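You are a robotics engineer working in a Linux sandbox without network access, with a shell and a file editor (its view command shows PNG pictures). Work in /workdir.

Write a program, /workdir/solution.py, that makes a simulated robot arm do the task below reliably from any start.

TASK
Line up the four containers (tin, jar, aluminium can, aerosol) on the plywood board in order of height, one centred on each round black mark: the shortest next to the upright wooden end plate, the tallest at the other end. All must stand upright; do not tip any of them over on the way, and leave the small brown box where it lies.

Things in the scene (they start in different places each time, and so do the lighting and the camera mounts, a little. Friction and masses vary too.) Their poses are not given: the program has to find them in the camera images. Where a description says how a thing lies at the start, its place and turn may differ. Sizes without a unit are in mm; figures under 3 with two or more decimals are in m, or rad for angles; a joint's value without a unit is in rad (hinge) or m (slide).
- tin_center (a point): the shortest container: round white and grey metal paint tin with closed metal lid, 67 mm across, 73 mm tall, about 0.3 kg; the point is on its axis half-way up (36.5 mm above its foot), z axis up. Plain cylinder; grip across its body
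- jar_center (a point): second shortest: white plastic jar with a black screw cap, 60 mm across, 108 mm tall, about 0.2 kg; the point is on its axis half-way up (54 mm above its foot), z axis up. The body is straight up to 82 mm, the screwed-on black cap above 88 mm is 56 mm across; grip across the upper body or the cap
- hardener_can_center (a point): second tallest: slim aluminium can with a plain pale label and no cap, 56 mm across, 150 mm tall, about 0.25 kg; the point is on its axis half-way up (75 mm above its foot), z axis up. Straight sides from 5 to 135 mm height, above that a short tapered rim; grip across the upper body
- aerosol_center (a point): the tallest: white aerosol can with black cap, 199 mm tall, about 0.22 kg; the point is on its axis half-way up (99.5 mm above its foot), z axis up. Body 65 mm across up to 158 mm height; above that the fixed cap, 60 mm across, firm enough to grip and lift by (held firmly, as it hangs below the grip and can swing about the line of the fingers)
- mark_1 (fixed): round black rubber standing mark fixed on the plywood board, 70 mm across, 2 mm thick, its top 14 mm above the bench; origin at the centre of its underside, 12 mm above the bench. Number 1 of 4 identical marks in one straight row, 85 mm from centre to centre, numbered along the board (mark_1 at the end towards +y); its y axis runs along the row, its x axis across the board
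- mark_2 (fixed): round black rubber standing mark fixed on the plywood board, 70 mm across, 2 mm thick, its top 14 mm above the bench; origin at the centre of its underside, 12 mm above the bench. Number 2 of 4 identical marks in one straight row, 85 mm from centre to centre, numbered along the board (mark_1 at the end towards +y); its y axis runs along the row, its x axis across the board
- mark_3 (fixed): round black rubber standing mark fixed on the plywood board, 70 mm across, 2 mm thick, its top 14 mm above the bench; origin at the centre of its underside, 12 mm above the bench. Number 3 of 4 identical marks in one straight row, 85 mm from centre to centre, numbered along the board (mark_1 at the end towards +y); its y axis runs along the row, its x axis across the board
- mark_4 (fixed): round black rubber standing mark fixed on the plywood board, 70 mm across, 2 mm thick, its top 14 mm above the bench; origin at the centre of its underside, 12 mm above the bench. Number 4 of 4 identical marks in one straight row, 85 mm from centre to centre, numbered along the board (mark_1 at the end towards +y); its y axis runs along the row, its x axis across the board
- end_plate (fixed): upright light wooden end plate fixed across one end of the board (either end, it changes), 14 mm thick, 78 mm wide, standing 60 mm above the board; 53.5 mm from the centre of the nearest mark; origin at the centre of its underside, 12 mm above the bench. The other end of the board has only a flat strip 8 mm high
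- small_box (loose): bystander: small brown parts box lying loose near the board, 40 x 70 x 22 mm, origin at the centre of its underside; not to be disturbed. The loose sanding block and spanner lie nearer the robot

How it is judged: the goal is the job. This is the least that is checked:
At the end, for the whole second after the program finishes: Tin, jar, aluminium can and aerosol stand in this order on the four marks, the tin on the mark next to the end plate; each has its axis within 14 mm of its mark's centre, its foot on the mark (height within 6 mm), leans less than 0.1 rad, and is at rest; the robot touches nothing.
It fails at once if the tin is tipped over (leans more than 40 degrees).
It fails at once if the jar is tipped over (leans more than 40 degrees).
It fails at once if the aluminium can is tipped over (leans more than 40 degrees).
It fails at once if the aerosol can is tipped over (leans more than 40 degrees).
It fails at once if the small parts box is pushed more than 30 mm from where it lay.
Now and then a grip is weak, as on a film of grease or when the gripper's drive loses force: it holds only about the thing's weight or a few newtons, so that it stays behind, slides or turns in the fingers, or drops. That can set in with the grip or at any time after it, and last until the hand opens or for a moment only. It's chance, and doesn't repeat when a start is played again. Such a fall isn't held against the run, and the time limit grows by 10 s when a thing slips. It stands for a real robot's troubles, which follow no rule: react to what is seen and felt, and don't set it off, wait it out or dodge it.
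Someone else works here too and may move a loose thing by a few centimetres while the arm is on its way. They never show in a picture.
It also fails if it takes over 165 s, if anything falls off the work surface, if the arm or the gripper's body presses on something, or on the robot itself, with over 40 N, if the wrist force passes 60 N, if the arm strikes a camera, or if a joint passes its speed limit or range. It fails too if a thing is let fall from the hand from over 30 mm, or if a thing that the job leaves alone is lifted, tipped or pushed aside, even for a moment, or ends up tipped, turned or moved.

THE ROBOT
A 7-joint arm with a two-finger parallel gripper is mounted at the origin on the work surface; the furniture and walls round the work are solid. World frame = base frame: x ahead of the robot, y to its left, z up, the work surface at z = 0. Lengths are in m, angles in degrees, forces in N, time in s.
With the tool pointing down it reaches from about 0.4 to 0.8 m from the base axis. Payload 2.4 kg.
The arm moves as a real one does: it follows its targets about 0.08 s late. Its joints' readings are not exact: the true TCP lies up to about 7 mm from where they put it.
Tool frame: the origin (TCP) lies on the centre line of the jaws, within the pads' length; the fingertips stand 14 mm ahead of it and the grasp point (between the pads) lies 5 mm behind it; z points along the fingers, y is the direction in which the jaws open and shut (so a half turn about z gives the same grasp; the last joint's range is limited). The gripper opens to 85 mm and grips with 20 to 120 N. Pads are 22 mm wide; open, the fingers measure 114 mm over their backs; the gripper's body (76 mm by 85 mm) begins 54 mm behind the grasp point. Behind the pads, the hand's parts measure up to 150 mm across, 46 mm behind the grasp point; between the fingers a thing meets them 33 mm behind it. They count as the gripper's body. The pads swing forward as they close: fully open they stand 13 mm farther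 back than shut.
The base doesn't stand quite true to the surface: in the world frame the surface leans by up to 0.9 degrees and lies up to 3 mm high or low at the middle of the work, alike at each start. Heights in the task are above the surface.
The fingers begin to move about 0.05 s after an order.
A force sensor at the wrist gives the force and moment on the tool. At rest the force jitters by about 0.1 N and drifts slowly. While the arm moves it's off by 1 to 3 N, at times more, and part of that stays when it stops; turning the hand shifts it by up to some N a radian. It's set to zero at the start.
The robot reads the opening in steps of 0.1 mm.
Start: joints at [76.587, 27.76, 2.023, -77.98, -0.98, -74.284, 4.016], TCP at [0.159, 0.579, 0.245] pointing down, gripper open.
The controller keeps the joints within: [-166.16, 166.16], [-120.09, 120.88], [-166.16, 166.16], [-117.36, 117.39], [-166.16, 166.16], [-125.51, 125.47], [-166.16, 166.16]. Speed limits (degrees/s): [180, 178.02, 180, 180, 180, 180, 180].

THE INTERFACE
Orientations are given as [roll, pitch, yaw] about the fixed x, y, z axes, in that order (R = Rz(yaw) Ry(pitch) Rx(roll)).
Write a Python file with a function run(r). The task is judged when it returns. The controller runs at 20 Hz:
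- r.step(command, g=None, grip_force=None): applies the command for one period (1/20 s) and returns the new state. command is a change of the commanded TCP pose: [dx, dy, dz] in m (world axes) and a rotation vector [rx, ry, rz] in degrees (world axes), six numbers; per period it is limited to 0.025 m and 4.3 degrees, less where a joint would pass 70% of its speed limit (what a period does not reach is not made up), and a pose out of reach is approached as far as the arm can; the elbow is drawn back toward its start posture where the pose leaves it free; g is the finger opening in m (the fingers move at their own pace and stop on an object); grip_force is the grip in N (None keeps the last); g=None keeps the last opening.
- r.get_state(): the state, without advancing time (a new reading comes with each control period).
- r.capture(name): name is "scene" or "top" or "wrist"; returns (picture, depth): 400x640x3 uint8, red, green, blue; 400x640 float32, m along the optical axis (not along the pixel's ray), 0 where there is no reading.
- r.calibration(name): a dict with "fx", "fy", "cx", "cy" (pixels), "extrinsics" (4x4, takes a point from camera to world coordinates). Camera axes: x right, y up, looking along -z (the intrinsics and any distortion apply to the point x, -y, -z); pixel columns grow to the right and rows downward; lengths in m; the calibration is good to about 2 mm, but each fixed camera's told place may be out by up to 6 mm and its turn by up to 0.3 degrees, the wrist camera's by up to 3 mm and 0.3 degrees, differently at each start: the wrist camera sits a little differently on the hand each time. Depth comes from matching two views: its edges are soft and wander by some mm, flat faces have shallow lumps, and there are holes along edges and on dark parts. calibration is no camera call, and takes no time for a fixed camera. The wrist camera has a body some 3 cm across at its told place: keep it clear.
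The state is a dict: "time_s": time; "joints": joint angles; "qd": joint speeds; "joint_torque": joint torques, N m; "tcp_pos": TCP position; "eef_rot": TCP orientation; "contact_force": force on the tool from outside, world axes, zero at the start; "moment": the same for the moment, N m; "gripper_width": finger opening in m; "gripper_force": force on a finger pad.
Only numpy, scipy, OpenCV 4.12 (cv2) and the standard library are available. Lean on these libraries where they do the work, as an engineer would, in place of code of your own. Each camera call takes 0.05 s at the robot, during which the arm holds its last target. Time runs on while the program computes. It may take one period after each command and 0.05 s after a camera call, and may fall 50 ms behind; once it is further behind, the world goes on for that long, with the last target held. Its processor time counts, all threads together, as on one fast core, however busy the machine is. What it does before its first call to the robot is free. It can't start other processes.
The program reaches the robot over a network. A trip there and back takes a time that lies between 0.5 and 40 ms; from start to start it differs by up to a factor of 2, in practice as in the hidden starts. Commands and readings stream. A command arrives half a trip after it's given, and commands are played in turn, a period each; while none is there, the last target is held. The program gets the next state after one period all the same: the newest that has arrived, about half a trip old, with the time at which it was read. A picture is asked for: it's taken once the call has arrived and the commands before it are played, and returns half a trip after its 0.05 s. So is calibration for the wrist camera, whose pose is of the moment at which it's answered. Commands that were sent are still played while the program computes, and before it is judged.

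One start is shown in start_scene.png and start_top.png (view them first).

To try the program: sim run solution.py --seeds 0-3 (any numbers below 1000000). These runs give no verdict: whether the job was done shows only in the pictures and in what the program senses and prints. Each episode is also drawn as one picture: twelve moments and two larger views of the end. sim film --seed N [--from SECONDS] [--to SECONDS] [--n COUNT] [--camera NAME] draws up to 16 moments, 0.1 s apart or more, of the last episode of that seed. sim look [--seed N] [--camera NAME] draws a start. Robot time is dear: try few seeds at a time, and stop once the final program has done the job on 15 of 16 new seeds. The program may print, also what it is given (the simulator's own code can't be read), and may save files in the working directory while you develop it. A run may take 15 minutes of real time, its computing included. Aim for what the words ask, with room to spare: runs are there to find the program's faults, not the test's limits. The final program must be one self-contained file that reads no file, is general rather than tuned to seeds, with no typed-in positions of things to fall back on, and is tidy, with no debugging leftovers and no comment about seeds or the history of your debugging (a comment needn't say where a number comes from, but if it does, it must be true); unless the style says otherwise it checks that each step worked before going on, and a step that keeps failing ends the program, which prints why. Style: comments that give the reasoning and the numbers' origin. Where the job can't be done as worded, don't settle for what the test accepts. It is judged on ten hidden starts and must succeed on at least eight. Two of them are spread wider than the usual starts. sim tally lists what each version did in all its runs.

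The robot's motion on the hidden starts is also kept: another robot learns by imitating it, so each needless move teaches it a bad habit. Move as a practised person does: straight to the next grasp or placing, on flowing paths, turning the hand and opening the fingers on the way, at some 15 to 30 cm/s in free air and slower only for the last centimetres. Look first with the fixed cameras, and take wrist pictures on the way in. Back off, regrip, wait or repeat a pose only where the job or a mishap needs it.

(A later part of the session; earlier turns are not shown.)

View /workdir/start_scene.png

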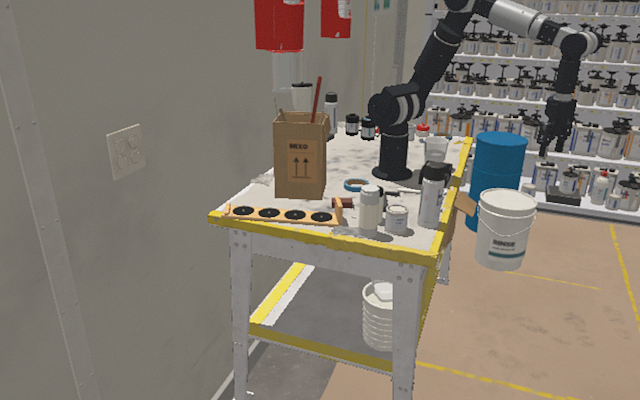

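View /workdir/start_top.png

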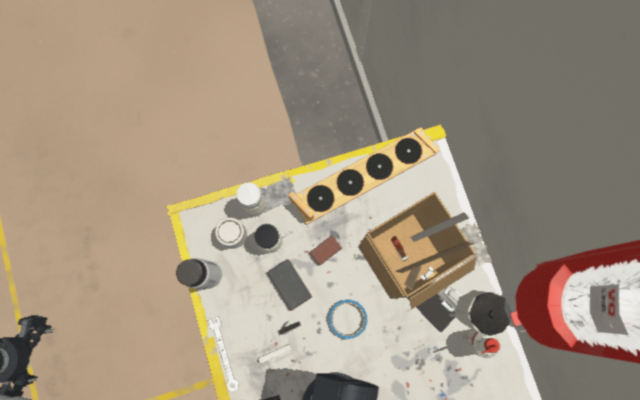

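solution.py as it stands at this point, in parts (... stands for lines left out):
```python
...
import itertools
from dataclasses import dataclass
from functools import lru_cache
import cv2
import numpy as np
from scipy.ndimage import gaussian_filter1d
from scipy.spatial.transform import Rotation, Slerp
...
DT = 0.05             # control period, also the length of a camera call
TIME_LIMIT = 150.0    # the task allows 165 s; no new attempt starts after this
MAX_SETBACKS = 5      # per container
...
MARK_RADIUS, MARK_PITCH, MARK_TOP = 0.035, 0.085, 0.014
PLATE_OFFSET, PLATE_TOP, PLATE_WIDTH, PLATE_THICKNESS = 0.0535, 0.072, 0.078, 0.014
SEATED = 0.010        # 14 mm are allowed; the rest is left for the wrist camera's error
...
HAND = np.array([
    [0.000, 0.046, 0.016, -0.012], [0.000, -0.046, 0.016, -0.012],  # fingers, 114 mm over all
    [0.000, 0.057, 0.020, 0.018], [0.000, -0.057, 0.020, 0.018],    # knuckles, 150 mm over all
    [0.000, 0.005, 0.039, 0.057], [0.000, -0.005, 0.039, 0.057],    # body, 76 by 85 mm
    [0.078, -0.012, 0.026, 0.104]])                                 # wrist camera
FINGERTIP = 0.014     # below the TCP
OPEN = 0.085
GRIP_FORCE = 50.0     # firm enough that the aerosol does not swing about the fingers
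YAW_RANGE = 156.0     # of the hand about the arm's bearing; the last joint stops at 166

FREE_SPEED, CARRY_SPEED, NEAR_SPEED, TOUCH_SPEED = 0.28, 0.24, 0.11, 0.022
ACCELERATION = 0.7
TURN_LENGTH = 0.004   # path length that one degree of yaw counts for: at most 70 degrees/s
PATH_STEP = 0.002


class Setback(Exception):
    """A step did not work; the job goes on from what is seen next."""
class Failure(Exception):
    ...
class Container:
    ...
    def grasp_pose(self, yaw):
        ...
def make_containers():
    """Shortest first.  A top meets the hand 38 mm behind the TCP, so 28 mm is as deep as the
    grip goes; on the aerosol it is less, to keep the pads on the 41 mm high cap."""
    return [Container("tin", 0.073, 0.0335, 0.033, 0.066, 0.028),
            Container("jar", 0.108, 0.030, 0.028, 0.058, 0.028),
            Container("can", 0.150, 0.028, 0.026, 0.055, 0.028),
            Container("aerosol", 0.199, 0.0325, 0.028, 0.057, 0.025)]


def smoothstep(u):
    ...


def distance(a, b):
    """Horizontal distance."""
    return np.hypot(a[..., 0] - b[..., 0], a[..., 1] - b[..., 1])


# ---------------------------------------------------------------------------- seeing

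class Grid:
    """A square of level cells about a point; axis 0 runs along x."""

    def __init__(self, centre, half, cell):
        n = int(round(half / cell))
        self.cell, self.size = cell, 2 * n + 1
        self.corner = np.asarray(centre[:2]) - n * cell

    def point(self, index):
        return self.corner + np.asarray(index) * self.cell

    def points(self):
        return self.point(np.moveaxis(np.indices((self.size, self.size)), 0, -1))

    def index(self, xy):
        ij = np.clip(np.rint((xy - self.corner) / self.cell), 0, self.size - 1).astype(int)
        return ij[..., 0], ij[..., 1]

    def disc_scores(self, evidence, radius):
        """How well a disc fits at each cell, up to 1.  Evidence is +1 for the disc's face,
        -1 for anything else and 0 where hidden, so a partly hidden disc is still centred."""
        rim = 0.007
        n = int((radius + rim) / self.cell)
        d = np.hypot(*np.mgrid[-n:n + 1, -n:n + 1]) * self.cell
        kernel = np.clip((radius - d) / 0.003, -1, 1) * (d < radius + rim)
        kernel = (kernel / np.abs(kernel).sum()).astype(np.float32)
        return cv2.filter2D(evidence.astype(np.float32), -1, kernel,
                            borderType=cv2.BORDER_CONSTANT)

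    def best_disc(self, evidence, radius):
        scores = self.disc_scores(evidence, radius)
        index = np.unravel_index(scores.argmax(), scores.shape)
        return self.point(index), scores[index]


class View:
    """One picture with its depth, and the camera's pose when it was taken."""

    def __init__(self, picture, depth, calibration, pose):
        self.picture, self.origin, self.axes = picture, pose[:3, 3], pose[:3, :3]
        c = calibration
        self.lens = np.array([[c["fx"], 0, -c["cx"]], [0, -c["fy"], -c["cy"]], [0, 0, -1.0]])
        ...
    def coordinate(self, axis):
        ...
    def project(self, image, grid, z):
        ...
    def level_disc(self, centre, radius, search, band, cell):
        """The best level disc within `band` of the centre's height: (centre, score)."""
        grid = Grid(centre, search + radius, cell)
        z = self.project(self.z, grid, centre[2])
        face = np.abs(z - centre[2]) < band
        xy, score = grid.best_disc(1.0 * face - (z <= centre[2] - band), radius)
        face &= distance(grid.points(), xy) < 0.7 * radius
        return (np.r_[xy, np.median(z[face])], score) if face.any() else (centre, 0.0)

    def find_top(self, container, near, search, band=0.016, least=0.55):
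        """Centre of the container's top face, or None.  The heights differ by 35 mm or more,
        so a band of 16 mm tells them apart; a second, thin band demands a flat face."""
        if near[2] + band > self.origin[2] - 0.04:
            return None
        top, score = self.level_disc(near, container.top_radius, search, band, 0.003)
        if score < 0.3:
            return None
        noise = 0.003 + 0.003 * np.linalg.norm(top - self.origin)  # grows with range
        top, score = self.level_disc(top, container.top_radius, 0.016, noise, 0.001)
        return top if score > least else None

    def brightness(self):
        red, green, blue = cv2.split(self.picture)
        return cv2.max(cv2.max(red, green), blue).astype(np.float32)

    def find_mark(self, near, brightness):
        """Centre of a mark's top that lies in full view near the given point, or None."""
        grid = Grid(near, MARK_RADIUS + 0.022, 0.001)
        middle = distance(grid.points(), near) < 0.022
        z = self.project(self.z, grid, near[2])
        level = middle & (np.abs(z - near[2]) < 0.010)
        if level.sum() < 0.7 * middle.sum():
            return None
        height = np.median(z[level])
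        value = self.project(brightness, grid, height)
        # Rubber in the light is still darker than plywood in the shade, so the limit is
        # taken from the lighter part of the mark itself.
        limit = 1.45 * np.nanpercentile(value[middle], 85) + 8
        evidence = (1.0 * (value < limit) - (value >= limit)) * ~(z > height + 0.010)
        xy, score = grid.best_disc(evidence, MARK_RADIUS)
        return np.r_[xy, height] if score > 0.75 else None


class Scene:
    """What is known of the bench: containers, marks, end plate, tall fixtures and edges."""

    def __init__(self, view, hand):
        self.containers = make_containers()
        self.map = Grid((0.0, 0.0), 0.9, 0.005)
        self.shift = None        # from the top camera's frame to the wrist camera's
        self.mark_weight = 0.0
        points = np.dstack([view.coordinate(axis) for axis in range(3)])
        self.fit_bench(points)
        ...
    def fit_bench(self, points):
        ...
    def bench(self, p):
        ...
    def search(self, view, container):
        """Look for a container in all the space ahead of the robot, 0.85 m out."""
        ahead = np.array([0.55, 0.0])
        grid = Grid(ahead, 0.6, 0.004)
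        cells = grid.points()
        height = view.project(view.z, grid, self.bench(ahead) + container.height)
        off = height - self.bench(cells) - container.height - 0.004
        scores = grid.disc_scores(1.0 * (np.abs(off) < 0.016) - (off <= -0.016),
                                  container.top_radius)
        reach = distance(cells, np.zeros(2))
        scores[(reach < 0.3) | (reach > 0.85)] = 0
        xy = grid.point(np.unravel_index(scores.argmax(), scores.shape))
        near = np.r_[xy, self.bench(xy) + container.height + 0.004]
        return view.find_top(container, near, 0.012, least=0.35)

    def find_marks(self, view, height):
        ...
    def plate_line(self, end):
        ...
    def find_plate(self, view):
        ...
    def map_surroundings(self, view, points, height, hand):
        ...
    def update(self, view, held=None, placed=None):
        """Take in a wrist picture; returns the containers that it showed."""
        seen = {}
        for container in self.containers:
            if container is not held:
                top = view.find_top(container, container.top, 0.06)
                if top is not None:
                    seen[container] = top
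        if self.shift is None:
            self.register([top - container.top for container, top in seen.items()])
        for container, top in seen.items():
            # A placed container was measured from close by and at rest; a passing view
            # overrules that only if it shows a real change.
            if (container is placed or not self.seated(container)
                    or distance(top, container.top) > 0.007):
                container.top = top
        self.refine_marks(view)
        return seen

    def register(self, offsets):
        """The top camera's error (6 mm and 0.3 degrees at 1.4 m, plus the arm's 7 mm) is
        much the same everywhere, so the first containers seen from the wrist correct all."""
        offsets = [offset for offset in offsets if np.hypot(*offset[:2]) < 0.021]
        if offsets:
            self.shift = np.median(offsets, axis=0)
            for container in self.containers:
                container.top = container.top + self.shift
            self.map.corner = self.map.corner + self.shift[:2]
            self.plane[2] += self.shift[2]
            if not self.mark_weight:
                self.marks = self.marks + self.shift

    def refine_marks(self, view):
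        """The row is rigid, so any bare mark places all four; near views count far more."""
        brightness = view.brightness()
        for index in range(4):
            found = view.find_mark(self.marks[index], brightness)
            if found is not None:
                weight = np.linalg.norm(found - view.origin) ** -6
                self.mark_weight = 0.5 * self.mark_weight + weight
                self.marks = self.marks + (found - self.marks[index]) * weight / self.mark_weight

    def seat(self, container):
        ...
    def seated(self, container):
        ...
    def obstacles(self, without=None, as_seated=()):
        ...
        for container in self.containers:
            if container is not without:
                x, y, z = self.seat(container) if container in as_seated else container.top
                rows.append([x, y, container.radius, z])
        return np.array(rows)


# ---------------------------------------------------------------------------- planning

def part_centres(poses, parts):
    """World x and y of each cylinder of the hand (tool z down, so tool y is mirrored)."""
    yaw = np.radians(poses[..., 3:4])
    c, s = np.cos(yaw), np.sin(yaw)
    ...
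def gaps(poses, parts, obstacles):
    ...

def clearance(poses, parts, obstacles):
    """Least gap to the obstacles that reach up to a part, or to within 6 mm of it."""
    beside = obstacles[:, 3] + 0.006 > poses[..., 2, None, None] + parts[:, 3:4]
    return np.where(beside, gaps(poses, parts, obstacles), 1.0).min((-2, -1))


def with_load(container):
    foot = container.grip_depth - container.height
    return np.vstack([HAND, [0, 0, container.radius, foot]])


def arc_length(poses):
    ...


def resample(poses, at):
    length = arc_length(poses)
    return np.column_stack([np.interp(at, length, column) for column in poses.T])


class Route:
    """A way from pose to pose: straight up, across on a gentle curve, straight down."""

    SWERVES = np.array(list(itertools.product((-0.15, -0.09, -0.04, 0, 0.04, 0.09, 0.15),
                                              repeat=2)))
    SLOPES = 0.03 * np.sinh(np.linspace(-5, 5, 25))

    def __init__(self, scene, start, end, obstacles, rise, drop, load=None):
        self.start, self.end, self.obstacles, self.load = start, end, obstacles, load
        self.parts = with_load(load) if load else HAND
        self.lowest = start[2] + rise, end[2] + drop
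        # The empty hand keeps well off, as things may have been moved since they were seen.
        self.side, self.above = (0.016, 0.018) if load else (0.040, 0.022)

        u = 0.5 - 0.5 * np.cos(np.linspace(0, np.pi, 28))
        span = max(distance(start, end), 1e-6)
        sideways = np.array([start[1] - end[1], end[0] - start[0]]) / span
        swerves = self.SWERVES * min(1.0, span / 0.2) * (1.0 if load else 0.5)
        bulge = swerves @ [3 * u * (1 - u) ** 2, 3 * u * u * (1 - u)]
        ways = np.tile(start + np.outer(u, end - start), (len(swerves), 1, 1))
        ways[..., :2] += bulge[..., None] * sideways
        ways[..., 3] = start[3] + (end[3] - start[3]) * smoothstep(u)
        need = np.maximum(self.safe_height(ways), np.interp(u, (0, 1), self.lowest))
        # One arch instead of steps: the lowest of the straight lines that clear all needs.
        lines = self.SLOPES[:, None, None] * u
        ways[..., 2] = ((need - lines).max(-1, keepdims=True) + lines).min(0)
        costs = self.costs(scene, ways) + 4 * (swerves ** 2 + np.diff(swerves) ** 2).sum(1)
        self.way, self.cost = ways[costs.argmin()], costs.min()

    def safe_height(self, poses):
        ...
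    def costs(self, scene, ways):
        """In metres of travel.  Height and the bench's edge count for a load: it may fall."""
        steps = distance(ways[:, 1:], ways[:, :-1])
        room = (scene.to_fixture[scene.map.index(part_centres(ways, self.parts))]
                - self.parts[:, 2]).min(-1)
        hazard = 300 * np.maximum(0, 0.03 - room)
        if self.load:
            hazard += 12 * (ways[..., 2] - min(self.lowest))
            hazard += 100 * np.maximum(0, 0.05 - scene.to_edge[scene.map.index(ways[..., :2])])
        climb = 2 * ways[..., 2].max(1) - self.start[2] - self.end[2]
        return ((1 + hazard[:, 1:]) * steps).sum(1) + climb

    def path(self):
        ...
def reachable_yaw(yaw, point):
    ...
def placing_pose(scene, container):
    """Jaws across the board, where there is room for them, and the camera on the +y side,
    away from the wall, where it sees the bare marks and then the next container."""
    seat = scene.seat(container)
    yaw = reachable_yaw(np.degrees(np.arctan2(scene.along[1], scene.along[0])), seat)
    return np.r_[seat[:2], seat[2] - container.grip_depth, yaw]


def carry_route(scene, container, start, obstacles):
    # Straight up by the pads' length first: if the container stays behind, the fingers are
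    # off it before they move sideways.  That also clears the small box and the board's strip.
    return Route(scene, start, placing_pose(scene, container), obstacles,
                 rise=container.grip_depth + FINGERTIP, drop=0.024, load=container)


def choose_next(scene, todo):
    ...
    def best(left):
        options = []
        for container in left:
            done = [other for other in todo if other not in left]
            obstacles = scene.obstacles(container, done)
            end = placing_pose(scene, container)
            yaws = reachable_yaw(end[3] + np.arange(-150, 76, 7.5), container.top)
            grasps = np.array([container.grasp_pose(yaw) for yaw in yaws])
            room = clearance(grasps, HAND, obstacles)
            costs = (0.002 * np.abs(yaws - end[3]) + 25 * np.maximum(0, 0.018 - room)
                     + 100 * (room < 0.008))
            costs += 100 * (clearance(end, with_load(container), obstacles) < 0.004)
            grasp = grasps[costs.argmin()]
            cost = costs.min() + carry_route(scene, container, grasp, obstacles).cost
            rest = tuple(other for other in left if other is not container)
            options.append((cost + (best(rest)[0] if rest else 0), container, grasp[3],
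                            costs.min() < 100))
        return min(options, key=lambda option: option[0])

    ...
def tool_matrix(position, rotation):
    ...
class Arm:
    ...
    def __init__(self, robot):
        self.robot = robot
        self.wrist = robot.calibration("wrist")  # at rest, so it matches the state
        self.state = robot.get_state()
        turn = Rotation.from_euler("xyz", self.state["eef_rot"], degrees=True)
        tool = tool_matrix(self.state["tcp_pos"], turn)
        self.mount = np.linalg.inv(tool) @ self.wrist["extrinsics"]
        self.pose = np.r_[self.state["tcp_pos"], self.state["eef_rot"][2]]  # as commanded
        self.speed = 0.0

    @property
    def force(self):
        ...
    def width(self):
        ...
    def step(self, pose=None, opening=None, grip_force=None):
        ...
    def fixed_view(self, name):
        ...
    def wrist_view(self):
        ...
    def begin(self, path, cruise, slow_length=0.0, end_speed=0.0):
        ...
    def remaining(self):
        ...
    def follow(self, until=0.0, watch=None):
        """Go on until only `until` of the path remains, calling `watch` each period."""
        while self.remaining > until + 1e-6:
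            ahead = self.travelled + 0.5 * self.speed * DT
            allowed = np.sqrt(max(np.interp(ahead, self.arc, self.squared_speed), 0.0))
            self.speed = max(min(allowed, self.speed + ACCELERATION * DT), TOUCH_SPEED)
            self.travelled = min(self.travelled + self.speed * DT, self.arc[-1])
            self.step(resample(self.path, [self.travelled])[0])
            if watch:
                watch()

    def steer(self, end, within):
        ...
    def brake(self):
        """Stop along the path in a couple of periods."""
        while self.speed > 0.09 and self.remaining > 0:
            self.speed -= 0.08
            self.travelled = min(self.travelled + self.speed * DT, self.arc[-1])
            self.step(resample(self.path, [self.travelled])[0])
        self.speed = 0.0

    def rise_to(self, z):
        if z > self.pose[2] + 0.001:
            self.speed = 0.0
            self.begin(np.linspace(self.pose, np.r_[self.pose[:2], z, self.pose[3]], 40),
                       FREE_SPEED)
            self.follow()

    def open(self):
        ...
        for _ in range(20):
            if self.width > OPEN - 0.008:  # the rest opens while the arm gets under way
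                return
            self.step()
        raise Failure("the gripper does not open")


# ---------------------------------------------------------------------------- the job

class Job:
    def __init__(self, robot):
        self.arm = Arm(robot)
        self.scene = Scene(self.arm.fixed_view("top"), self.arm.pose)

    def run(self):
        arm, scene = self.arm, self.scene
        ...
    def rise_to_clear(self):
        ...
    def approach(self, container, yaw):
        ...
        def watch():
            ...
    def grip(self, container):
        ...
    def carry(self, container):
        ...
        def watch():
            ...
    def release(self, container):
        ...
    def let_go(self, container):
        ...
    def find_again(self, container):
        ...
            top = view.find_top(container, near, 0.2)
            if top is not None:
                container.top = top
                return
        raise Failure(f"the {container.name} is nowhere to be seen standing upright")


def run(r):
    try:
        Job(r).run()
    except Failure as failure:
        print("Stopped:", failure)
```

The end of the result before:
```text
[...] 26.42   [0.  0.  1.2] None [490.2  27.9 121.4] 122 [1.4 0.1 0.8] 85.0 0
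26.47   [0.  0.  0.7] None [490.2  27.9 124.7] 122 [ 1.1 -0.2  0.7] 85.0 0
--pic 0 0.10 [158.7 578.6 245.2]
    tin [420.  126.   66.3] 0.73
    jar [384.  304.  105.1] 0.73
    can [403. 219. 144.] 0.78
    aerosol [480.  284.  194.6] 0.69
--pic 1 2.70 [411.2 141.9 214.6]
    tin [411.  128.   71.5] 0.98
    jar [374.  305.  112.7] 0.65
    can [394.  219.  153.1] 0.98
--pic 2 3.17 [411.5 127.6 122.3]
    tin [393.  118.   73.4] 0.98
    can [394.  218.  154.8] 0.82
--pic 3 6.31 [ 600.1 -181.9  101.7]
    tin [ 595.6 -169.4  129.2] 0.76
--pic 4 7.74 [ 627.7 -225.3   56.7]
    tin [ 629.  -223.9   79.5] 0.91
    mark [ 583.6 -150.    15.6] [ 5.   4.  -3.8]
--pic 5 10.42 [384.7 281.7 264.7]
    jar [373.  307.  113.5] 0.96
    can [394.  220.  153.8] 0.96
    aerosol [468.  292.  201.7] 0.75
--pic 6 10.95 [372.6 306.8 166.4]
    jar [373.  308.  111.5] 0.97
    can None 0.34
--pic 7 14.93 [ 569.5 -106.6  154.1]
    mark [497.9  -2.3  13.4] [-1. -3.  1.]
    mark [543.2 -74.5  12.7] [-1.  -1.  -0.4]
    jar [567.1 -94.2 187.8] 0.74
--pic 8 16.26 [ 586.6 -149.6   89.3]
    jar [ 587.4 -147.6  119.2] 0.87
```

```bash
cd /workdir; python3 - <<'E'
s=open('solution.py').read()
def rep(a,b):
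    global s
    assert s.count(a)==1,(s.count(a),a); s=s.replace(a,b)
def between(a,b,new):
    global s
    i=s.index(a); j=s.index(b,i); s=s[:i]+new+s[j:]
rep('''YAW_RANGE =''','''WEAK_GRIP = 42.0      # the pads read 51 to 58 N in a sound grip, under 36 N when it slides
YAW_RANGE =''')
rep('''FREE_SPEED, CARRY_SPEED, NEAR_SPEED, TOUCH_SPEED = 0.28, 0.24, 0.11, 0.022
''','''FREE_SPEED, CARRY_SPEED, NEAR_SPEED = 0.28, 0.24, 0.11
# Contact builds up by some 10 N per mm and the arm answers 0.1 s late, so a foot meets its
# mark at TOUCH_SPEED, and at no more than WARY_SPEED when its height is in doubt.
TOUCH_SPEED, WARY_SPEED = 0.016, 0.028
HOVER = 0.003         # above the mark, where the force takes over from the pictures
''')
rep('''grip goes; on the aerosol it is less, to keep the pads on the 41 mm high cap."""
    return [Container("tin", 0.073,''','''grip goes; on the aerosol it is less, to keep the pads on the 41 mm high cap.  Top radii
    and grip widths are as measured, and the tin's top is its lid, 3 mm below the rim."""
    return [Container("tin", 0.070,''')
between('    def disc_scores','class View','''    def disc_kernel(self, radius):
        """Positive over the disc and negative in a 7 mm ring round it."""
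        outer = radius + 0.007
        n = int(outer / self.cell)
        d = np.hypot(*np.mgrid[-n:n + 1, -n:n + 1]) * self.cell
        kernel = np.clip((radius - d) / 0.003, -1, 1) * (d < outer)
        return (kernel / np.abs(kernel).sum()).astype(np.float32)

    def disc_scores(self, evidence, radius):
        """How well a disc fits at each cell, up to 1.  Evidence is +1 for the disc's face,
        -1 for anything else and 0 where hidden, so a partly hidden disc is still centred."""
        return cv2.filter2D(evidence.astype(np.float32), -1, self.disc_kernel(radius),
                            borderType=cv2.BORDER_CONSTANT)

    def best_disc(self, evidence, radius, search):
        """Centre and score of the best disc within `search` of the grid's middle."""
        scores = self.disc_scores(evidence, radius)
        scores[self.distances(self.centre) > search] = -1
        index = np.unravel_index(scores.argmax(), scores.shape)
        return self.point(index), scores[index]


''')
rep('''        self.corner = np.asarray(centre[:2]) - n * cell
''','''        self.centre = np.array(centre[:2])

    @property
    def corner(self):
        return self.centre - self.size // 2 * self.cell
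''')
rep('''    def index(self, xy):''','''    def distances(self, point):
        x, y = (self.corner - point[:2])[:, None] + np.arange(self.size) * self.cell
        return np.hypot(x[:, None], y)

    def index(self, xy):''')
rep('self.map.corner = self.map.corner + self.shift[:2]','self.map.centre += self.shift[:2]')
between('        grid = Grid(centre, search + radius, cell)','        return (np.r_[xy, np.median','''        grid = Grid(centre, search + radius + 0.007, cell)
        z = self.project(self.z, grid, centre[2])
        face = np.abs(z - centre[2]) < band
        xy, score = grid.best_disc(1.0 * face - (z <= centre[2] - band), radius, search)
        face &= grid.distances(xy) < 0.7 * radius
''')
rep('''top, container.top_radius, 0.016, noise, 0.001)
        return top if score > least else None''','''top, container.top_radius, 0.012, noise, 0.001)
        return top if score > least and distance(top, near) < search else None''')
rep('view.find_top(container, near, 0.012, least=0.35)','view.find_top(container, near, 0.02, least=0.35)')
between('    def find_mark(self','class Scene','''    def find_mark(self, near, brightness):
        """Centre of a mark's top near the given point and the share of it in view, or None."""
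        search = 0.022
        grid = Grid(near, search + MARK_RADIUS + 0.007, 0.001)
        middle = grid.distances(near) < 0.026
        z = self.project(self.z, grid, near[2])
        level = middle & (np.abs(z - near[2]) < 0.010)
        if level.sum() < 0.4 * middle.sum():
            return None
        height = np.median(z[level])
        value = self.project(brightness, grid, height)
        # Rubber in the light is still darker than plywood in the shade, so the limit is
        # taken from the lighter part of the rubber itself.
        rubber = value[level & np.isfinite(value)]
        rubber = rubber[rubber <= 2.5 * np.percentile(rubber, 25)]
        limit = 1.45 * np.percentile(rubber, 85) + 8
        evidence = (1.0 * (value < limit) - (value >= limit)) * ~(z > height + 0.010)
        xy, score = grid.best_disc(evidence, MARK_RADIUS, search)
        in_view = np.abs(evidence[grid.distances(xy) < MARK_RADIUS + 0.007]).mean()
        return (np.r_[xy, height], in_view) if in_view > 0.5 and score > 0.85 * in_view else None


''')
rep('''            found = view.find_mark(self.marks[index], brightness)
            if found is not None:
                weight = np.linalg.norm(found - view.origin) ** -6
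''','''            if sighting := view.find_mark(self.marks[index], brightness):
                found, in_view = sighting
                weight = in_view ** 3 * np.linalg.norm(found - view.origin) ** -6
''')
rep('''                top = view.find_top(container, container.top, 0.06)
''','''                # Less than the 56 mm at which the next container could stand.
                top = view.find_top(container, container.top, 0.052)
''')
rep('''        offsets = [offset for offset in offsets if np.hypot(*offset[:2]) < 0.021]
        if offsets:
            self.shift = np.median(offsets, axis=0)
''','''        offsets = np.array([offset for offset in offsets if np.hypot(*offset[:2]) < 0.021])
        if len(offsets):
            # Leave out one that was moved: keep those that agree with the likeliest.
            apart = distance(offsets[:, None], offsets)
            likeliest = (apart.sum(1) + 0.3 * distance(offsets, np.zeros(2))).argmin()
            self.shift = offsets[apart[likeliest] < 0.007].mean(0)
''')
rep('''        room = (scene.to_fixture[scene.map.index(part_centres(ways, self.parts))]
                - self.parts[:, 2]).min(-1)
        hazard = 300 * np.maximum(0, 0.03 - room)
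''','''        hazard = 300 * np.maximum(0, 0.03 - fixture_clearance(scene, ways, self.parts))
''')
rep('''def with_load(''','''def fixture_clearance(scene, poses, parts):
    return (scene.to_fixture[scene.map.index(part_centres(poses, parts))] - parts[:, 2]).min(-1)


def with_load(''')
rep('''            room = clearance(grasps, HAND, obstacles)
''','''            room = np.minimum(clearance(grasps, HAND, obstacles),
                              fixture_clearance(scene, grasps, HAND))
''')
rep('(0.016, 0.018) if load','(0.020, 0.018) if load')
rep('''    seat = scene.seat(container)
    yaw = reach''','''    seat = scene.seat(container) + (0, 0, HOVER)
    yaw = reach''')
rep('drop=0.024','drop=0.021')
rep('''        self.speed = 0.0

    @property
    def force''','''        self.speed, self.speed_cap = 0.0, FREE_SPEED

    @property
    def force''')
rep('''            self.speed = max(min(allowed, self.speed + ACCELERATION * DT), TOUCH_SPEED)
''','''            allowed = min(allowed, self.speed + ACCELERATION * DT, self.speed_cap)
            self.speed = max(allowed, TOUCH_SPEED)
''')
between('    def rise_to(self','# ------------------------------------------------------------------------'+'---- the job','''    def yield_upwards(self, by):
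        """The arm lags its target; on contact, take the target back to where the arm is."""
        self.speed = 0.0
        return np.r_[self.pose[:2], self.state["tcp_pos"][2] + by, self.pose[3]]

    def rise_to(self, z):
        if z > self.pose[2] + 0.001:
            self.speed = 0.0
            self.begin(line(self.pose, np.r_[self.pose[:2], z, self.pose[3]]), FREE_SPEED)
            self.follow()

    def open(self, width):
        """Open the fingers, returning once they pass `width`; the rest happens on the way."""
        self.speed_cap = FREE_SPEED
        for _ in range(25):
            self.step(opening=OPEN)
            if self.width > width:
                return
        raise Failure("the gripper does not open")


''')
rep('''class Route:''','''def line(start, end):
    return np.linspace(start, end, 40)


class Route:''')
between('class Job:','def run(r)','''class Carry:
    """One container's way from its grasp to its mark, watched for slipping."""

    def __init__(self, arm, scene, container):
        self.arm, self.scene, self.container = arm, scene, container
        self.gripped, self.weak = arm.width, False
        self.trail = [arm.pose]
        self.in_hand = np.array([0, 0, container.grip_depth])  # top, from the TCP

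    def run(self):
        arm, scene, container = self.arm, self.scene, self.container
        route = carry_route(scene, container, arm.pose, scene.obstacles(container))
        arm.begin(route.path(), CARRY_SPEED, slow_length=0.022, end_speed=TOUCH_SPEED)
        arm.follow(0.075, self.watch)
        self.aim()
        arm.follow(0.008, self.watch)
        self.set_down(floor=arm.path[-1, 2] - HOVER - 0.008)

    def aim(self):
        """One picture shows the marks and how the container sits in the hand, so the
        camera's own error drops out of the placing, and any slide is made up for."""
        arm, container = self.arm, self.container
        view, tcp = arm.wrist_view()
        self.scene.update(view, held=container)
        top = view.find_top(container, tcp + (0, 0, container.grip_depth - 0.013), 0.02,
                            band=0.022, least=0.4)
        if top is None:
            self.check_held()
            arm.speed_cap = WARY_SPEED if arm.remaining < 0.08 else arm.speed_cap
        else:
            self.in_hand = top - tcp
        end = self.scene.seat(container) - self.in_hand + (0, 0, HOVER)
        arm.steer(np.r_[end, arm.path[-1, 3]], 0.045)

    def check_held(self):
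        arm = self.arm
        if arm.width < self.gripped - 0.006:  # more than any container tapers at its top
            arm.brake()
            raise Setback("it slipped out of the fingers")
        self.container.top = np.r_[(arm.state["tcp_pos"] + self.in_hand)[:2],
                                   self.container.top[2]]

    def grip_is_weak(self):
        return self.arm.state["gripper_force"] < WEAK_GRIP

    def watch(self):
        arm = self.arm
        self.check_held()
        self.trail.append(arm.pose)
        was_weak, self.weak = self.weak, self.grip_is_weak()
        if self.weak and distance(arm.pose, self.trail[0]) < 0.04:
            arm.brake()
            arm.step()
            self.check_held()
            if self.grip_is_weak():
                self.put_back()
            was_weak, self.weak = True, False
        if was_weak and not self.weak and arm.remaining > 0.008:
            self.aim()  # it holds again, but lower in the fingers
        elif self.weak and arm.remaining < 0.04:
            arm.speed_cap = WARY_SPEED

    def put_back(self):
        """A sliding container would not last the way, so stand it where it came from."""
        arm = self.arm
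        back = np.array([arm.pose] + self.trail[::-1])
        arm.begin(resample(back, np.linspace(0, arc_length(back)[-1], 40)), NEAR_SPEED)
        arm.follow(0.038, self.check_held)  # it can have slid by the pads' length at most
        arm.speed_cap = WARY_SPEED
        self.set_down(floor=back[-1, 2])
        raise Setback("the grip was weak, so it was put back")

    def set_down(self, floor):
        """Finish the path and go on down to `floor`, until the foot is felt to land."""
        arm = self.arm
        hanging = arm.force[2]
        while arm.force[2] < min(hanging, 0.0) + 5 and arm.pose[2] > floor + 1e-4:
            if arm.remaining > 1e-5:
                arm.follow(arm.remaining - 2e-6)
            else:
                arm.step(arm.pose - (0, 0, TOUCH_SPEED * DT, 0))
            self.check_held()
        arm.step(arm.yield_upwards(0.0005), opening=OPEN)


class Job:
    def __init__(self, robot):
        self.arm = Arm(robot)
        self.scene = Scene(self.arm.fixed_view("top"), self.arm.pose)

    def run(self):
        arm, scene = self.arm, self.scene
        while todo := [c for c in scene.containers if not scene.seated(c)]:
            if arm.state["time_s"] > TIME_LIMIT:
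                raise Failure("out of time")
            container, yaw = self.under_hand(todo) or choose_next(scene, todo)
            try:
                self.move(container, yaw)
            except Setback as setback:
                print(f"{arm.state['time_s']:.1f} s, {container.name}: {setback}")
                container.setbacks += 1
                if container.setbacks >= MAX_SETBACKS:
                    raise Failure(f"the {container.name} keeps failing: {setback}")
            if all(map(scene.seated, scene.containers)):
                arm.rise_to(arm.pose[2] + self.rise_to_clear() + 0.02)
                scene.update(arm.wrist_view()[0])
        errors = (f"{c.name} {1000 * distance(c.top, scene.seat(c)):.1f} mm"
                  for c in scene.containers)
        print("Done. Distance from the marks' centres:", ", ".join(errors))

    def move(self, container, yaw):
        self.approach(container, yaw)
        try:
            self.grip(container)
            Carry(self.arm, self.scene, container).run()
        except Setback:
            self.arm.open(OPEN - 0.008)
            self.find_again(container)
            raise
        self.release(container)

    def under_hand(self, todo):
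        """After a slip: the container straight below the fingers, and the present yaw."""
        pose = self.arm.pose
        for container in todo:
            room = clearance(container.grasp_pose(pose[3]), HAND, self.scene.obstacles(container))
            if distance(container.top, pose) < 0.007 and room > 0.006:
                return container, pose[3]
        return None

    def rise_to_clear(self):
        """How far the fingers must go straight up to be off the container between them."""
        pose = self.arm.pose
        tops = [c.top[2] for c in self.scene.containers if distance(c.top, pose) < 0.07]
        return max([0.0] + [top + FINGERTIP + 0.008 - pose[2] for top in tops])

    def approach(self, container, yaw):
        """Bring the open fingers round the container, looking for it on the way down."""
        arm, scene = self.arm, self.scene
        end = container.grasp_pose(yaw)
        entry = container.grip_depth + FINGERTIP  # the fingertips are level with the top
        if self.under_hand([container]) == (container, yaw):  # it has only just been seen
            path, looks = line(arm.pose, end), []
        else:
            route = Route(scene, arm.pose, end, scene.obstacles(), self.rise_to_clear(),
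                          entry + 0.01)
            path = route.path()
            # One look before the hand is among the containers, with 50 mm of path to steer
            # in; on a long way down a second one before the fingers reach the top.
            among = route.safe_height(end) - route.above - end[2]
            looks = [(among + 0.055, 0.05)]
            if among > entry + 0.03:
                looks.append((entry + 0.035, 0.03))
        arm.begin(path, FREE_SPEED, slow_length=entry)
        resting = arm.force

        def watch():
            if np.linalg.norm(arm.force - resting) > 12:  # motion alone gives a few newtons
                arm.step(arm.yield_upwards(0.004))
                arm.rise_to(arm.pose[2] + 0.04)
                self.find_again(container)
                raise Setback("the hand touched something on the way in")

        for remaining, within in looks:
            arm.follow(remaining, watch)
            if container not in scene.update(arm.wrist_view()[0]):
                arm.brake()
                self.find_again(container)
                raise Setback("it was not where it had been seen")
            end = container.grasp_pose(yaw)
            if (clearance(end, HAND, scene.obstacles(container)) < 0.005
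                    or distance(end, arm.path[-1]) > 0.8 * within):
                arm.brake()
                raise Setback("things have moved, so the grasp is planned anew")
            arm.steer(end, within)
        arm.follow(0.0, watch)

    def grip(self, container):
        arm = self.arm
        arm.step(opening=0.0, grip_force=GRIP_FORCE)
        # The closing fingers leave time for a last look at the neighbours.
        self.scene.update(arm.wrist_view()[0], held=container)
        for _ in range(20):
            before = arm.width
            arm.step()
            if arm.width < OPEN - 0.008 and before - arm.width < 0.001:
                break
        if abs(arm.width - container.grip_width) > 0.005:
            raise Setback(f"the fingers closed to {1000 * arm.width:.0f} mm")

    def release(self, container):
        arm, scene = self.arm, self.scene
        container.top[2] = scene.seat(container)[2]
        arm.open(container.grip_width + 0.006)
        if container not in scene.update(arm.wrist_view()[0], placed=container):
            self.find_again(container)
        if not scene.seated(container):
            raise Setback("it does not stand on the centre of its mark")

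    def find_again(self, container):
        """Look for a container from where the hand is, then from higher up.  It may stand on
        the bench or on the board, so it is sought half-way between the two heights."""
        arm, scene = self.arm, self.scene
        near = np.r_[container.top[:2],
                     scene.bench(container.top) + container.height + MARK_TOP / 2]
        for height in (0.0, near[2] + 0.09, 0.34):
            arm.rise_to(height)
            view = arm.wrist_view()[0]
            scene.update(view, held=container)
            top = view.find_top(container, near, 0.2, least=0.45)
            if top is not None:
                container.top = top
                return
        raise Failure(f"the {container.name} is nowhere to be seen standing upright")


''')
open('solution.py','w').write(s)
E
cat > t2.py <<'E'
# offline margins of the top-camera survey and the mark finder over all logged starts
import glob,pickle,numpy as np
from solution import *
import solution as S
np.set_printoptions(precision=1,suppress=True,linewidth=220)
for f in sorted(glob.glob('logs/*.pkl')):
    log,pics,cals=pickle.load(open(f,'rb')); c=cals['top'][0]; V=View(*pics[0][1],c,c['extrinsics']); sc=Scene(V,np.array([.159,.579,.245,74.6]))
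    o=f[5:11]
    for C in sc.containers:
        ahead=np.array([.55,0]); g=Grid(ahead,.6,.004); cells=g.points(); off=V.project(V.z,g,sc.bench(ahead)+C.height)-sc.bench(cells)-C.height-.004
        s=g.disc_scores(1.*(abs(off)<.016)-(off<=-.016),C.top_radius); r=distance(cells,np.zeros(2)); s[(r<.3)|(r>.85)]=0; b=s.max(); s[distance(cells,C.top)<.04]=0
        o+=' %.2f/%.2f'%(b,s.max())+str((g.point(np.unravel_index(s.argmax(),s.shape))*100).round().astype(int))
    for e in (0,3):
        l=sc.plate_line(e); g=Grid(l.mean(0),.05,.002); z=cv2.dilate(np.nan_to_num(V.project(V.z,g,l[0,2]),nan=-1),np.ones((5,5))); o+=' %.0f'%(1e3*(np.median(z[g.index(l[:,:2])])-l[0,2]))
    val=V.brightness(); P=np.dstack([V.coordinate(a) for a in range(3)]); h=P[...,2]-sc.bench(P); B=np.median(val[abs(h)<.005])
    o+=' mk %.2f'%max(np.percentile(val[(distance(P,m)<.027)&(abs(h)<.04)],85)/B for m in sc.marks)
    o+=' wall %.0f'%(1e3*fixture_clearance(sc,np.array([placing_pose(sc,C) for C in sc.containers]),HAND).min())
    cw,s0=cals['wrist']; X=np.linalg.inv(tool_matrix(s0['tcp_pos'],Rotation.from_euler('xyz',s0['eef_rot'],degrees=True)))@cw['extrinsics']; M=[]
    for k,(n,p,a,b) in enumerate(pics[1:]):
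        u=1-.05/(b['time_s']-a['time_s']); R=Slerp([0,1],Rotation.from_euler('xyz',[a['eef_rot'],b['eef_rot']],degrees=True))(u)
        W=View(*p,cw,tool_matrix(a['tcp_pos']*(1-u)+b['tcp_pos']*u,R)@X); br=W.brightness()
        for i in range(4):
            r=W.find_mark(sc.marks[i],br)
            if r: M.append((k+1,i,r[0]-sc.marks[i],r[1]))
    med=np.median([m[2] for m in M],0); print(o,med*1e3); print('      ',' '.join('%d:%d(%.0f,%.1f)'%(k,i,1e3*np.linalg.norm(d-med),v) for k,i,d,v in M))
E
python3 t2.py
```

```text
026177 0.81/0.34[43 12] 0.75/0.37[ 13 -33] 0.72/0.41[ 14 -33] 0.82/0.23[ 27 -22] -49 -3 mk 0.22 wall 57 [ 7.   5.  -1.7]
       1:0(1,0.6) 1:1(1,0.9) 1:2(3,0.9) 3:2(2,1.0) 4:2(3,0.9) 5:0(1,1.0) 5:1(1,0.7) 6:0(4,0.8) 6:1(1,0.7) 7:1(3,0.9) 8:0(3,1.0) 9:0(1,0.6) 10:0(2,1.0) 11:0(1,0.6)
258329 0.84/0.38[39 31] 0.85/0.39[ 14 -34] 0.79/0.35[ 15 -34] 0.78/0.26[ 27 -25] -54 -8 mk 0.24 wall 54 [-6.   5.   3.6]
       1:0(3,0.7) 2:0(4,0.6) 3:1(4,0.7) 3:2(3,0.7) 4:2(2,0.9) 5:0(3,0.7) 7:0(4,0.8) 7:1(1,0.8) 8:1(1,0.9) 9:0(3,1.0) 9:1(3,1.0) 10:0(1,0.7) 11:0(2,1.0)
280067 0.83/0.33[46 25] 0.84/0.38[ 14 -34] 0.71/0.31[ 15 -34] 0.86/0.25[ 26 -24] -2 -72 mk 0.36 wall 46 [ 2.   7.  -6.1]
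       2:1(0,1.0) 2:2(2,0.7) 3:2(2,1.0) 4:0(1,0.8) 4:1(1,0.7) 5:0(2,0.9) 5:1(1,0.8) 6:1(0,1.0) 8:0(1,0.8) 9:0(1,1.0)
379493 0.82/0.36[34 25] 0.79/0.47[ 13 -33] 0.71/0.27[ 15 -34] 0.72/0.25[ 39 -26] -1 -58 mk 0.24 wall 64 [ 4.   6.  -7.9]
       2:1(1,1.0) 3:2(1,1.0) 4:0(3,0.8) 4:1(4,1.0) 5:0(2,0.9) 5:1(2,0.8) 6:1(0,1.0) 8:0(1,0.9) 9:0(1,1.0)
444332 0.88/0.37[41  9] 0.75/0.42[ 14 -33] 0.80/0.30[ 14 -33] 0.80/0.26[ 26 -24] -53 -5 mk 0.23 wall 49 [ 5.  -3.  -6.8]
       1:0(4,0.7) 3:1(2,0.7) 3:2(2,0.7) 4:2(2,0.9) 5:0(1,1.0) 5:1(2,1.0) 6:0(3,0.9) 6:1(0,0.6) 7:1(1,0.9) 8:0(2,1.0) 9:0(2,0.7) 10:0(1,1.0)
469900 0.88/0.33[50 14] 0.72/0.50[ 14 -34] 0.77/0.31[ 15 -33] 0.85/0.28[ 25 -24] -3 -70 mk 0.22 wall 43 [-0.5  1.5 -9.3]
       6:1(1,1.0) 9:0(1,1.0)
501234 0.85/0.37[47 31] 0.75/0.41[ 14 -34] 0.75/0.30[ 15 -33] 0.80/0.26[ 27 -22] -52 -4 mk 0.22 wall 60 [ 4.   7.  -6.3]
       1:0(4,1.0) 1:1(4,1.0) 2:0(4,0.9) 3:1(1,0.7) 3:2(2,0.6) 4:2(2,0.9) 5:1(1,0.8) 5:2(3,0.6) 7:1(1,1.0) 8:1(1,0.9) 10:0(1,0.9) 11:0(1,1.0) 12:0(2,1.0)
561495 0.88/0.31[41 12] 0.81/0.41[ 13 -34] 0.72/0.33[ 14 -34] 0.69/0.27[ 39 -26] -53 -5 mk 0.23 wall 53 [12.   3.  -5.9]
       1:0(1,1.0) 3:1(2,0.5) 3:2(3,0.9) 4:2(2,0.9) 5:0(1,1.0) 5:1(1,1.0) 5:2(1,0.5) 6:0(2,0.9) 6:1(2,0.5) 7:1(2,0.9) 8:0(1,0.9) 8:1(1,0.6) 9:0(1,0.7) 10:0(1,1.0) 11:0(2,0.9)
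766448 0.82/0.27[46 32] 0.91/0.42[ 14 -33] 0.77/0.35[ 15 -34] 0.84/0.22[ 42 -40] -51 -6 mk 0.34 wall 52 [-1.   0.   3.4]
       1:0(4,1.0) 3:1(2,0.6) 3:2(3,0.8) 4:2(3,0.9) 5:0(3,1.0) 7:0(1,0.7) 7:1(1,0.9) 8:1(1,1.0) 9:0(2,1.0) 9:1(1,1.0) 10:0(1,0.7) 11:0(1,1.0) 12:0(2,1.0)
810934 0.81/0.38[50 17] 0.76/0.36[ 13 -33] 0.85/0.31[ 14 -33] 0.75/0.23[ 25 -16] -51 -3 mk 0.24 wall 68 [ 4.  -5.  -4.4]
       3:2(2,1.0) 4:2(3,0.9) 5:0(3,0.9) 5:1(3,0.8) 5:2(5,1.0) 6:0(1,0.8) 6:1(2,0.8) 7:1(2,1.0) 9:0(1,0.8) 10:0(0,1.0) 11:0(0,1.0) 12:0(0,0.8) 13:0(0,0.8)
819629 0.83/0.27[47 22] 0.75/0.40[ 14 -33] 0.81/0.39[ 15 -33] 0.83/0.26[ 26 -18] -2 -77 mk 0.35 wall 67 [ 0.  -1.  -0.9]
       2:1(2,1.0) 2:2(1,0.6) 3:2(2,1.0) 4:0(9,0.7) 4:1(8,1.0) 4:2(7,0.7) 5:0(4,1.0) 5:1(3,0.7) 6:1(1,1.0) 8:0(1,0.8) 9:0(1,0.9)
838303 0.83/0.33[34 27] 0.83/0.39[ 13 -34] 0.81/0.36[ 15 -34] 0.64/0.28[ 26 -24] -3 -70 mk 0.25 wall 52 [ 0.   3.  -4.9]
       1:0(1,0.6) 1:1(2,0.9) 2:1(1,1.0) 2:2(2,0.6) 3:2(3,1.0) 5:0(2,0.8) 5:1(0,0.8) 6:1(1,1.0) 8:0(0,0.8) 9:0(1,1.0)
854852 0.89/0.31[36 25] 0.83/0.35[ 14 -34] 0.82/0.29[43 31] 0.78/0.30[ 28 -22] -3 -77 mk 0.35 wall 71 [-1.  5. -5.]
       2:1(1,1.0) 2:2(3,0.7) 3:2(1,1.0) 4:0(3,0.8) 4:1(3,1.0) 5:0(2,0.9) 5:1(1,0.8) 6:1(0,1.0) 8:0(1,0.8) 9:0(2,1.0)
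939372 0.79/0.36[48 22] 0.77/0.36[ 14 -34] 0.82/0.33[ 15 -33] 0.72/0.25[  7 -50] -3 -69 mk 0.22 wall 56 [-1.   4.  -6.3]
       1:1(1,0.8) 2:1(0,1.0) 2:2(2,0.6) 3:2(1,1.0) 5:0(1,0.9) 5:1(1,0.8) 6:1(0,1.0) 8:0(1,0.9) 9:0(2,1.0)
963383 0.87/0.32[38 24] 0.73/0.39[ 13 -33] 0.70/0.39[ 14 -33] 0.74/0.27[ 27 -22] -54 -1 mk 0.22 wall 59 [ 2.   2.  -3.2]
       4:1(1,0.6) 4:2(1,0.9) 5:2(2,0.9) 7:1(1,1.0) 8:1(0,0.9) 9:0(4,1.0) 10:0(1,1.0) 11:0(1,1.0) 12:0(3,1.0)
989248 0.82/0.38[44 29] 0.83/0.38[ 13 -34] 0.78/0.37[ 14 -34] 0.77/0.23[ 25 -25] -52 -5 mk 0.25 wall 44 [ 0.   9.  -1.1]
       2:0(4,0.7) 4:0(2,0.7) 4:1(0,0.9) 5:1(2,1.0) 9:0(1,1.0) 9:1(1,1.0) 10:0(2,0.6) 11:0(1,1.0) 12:0(1,0.7)
```

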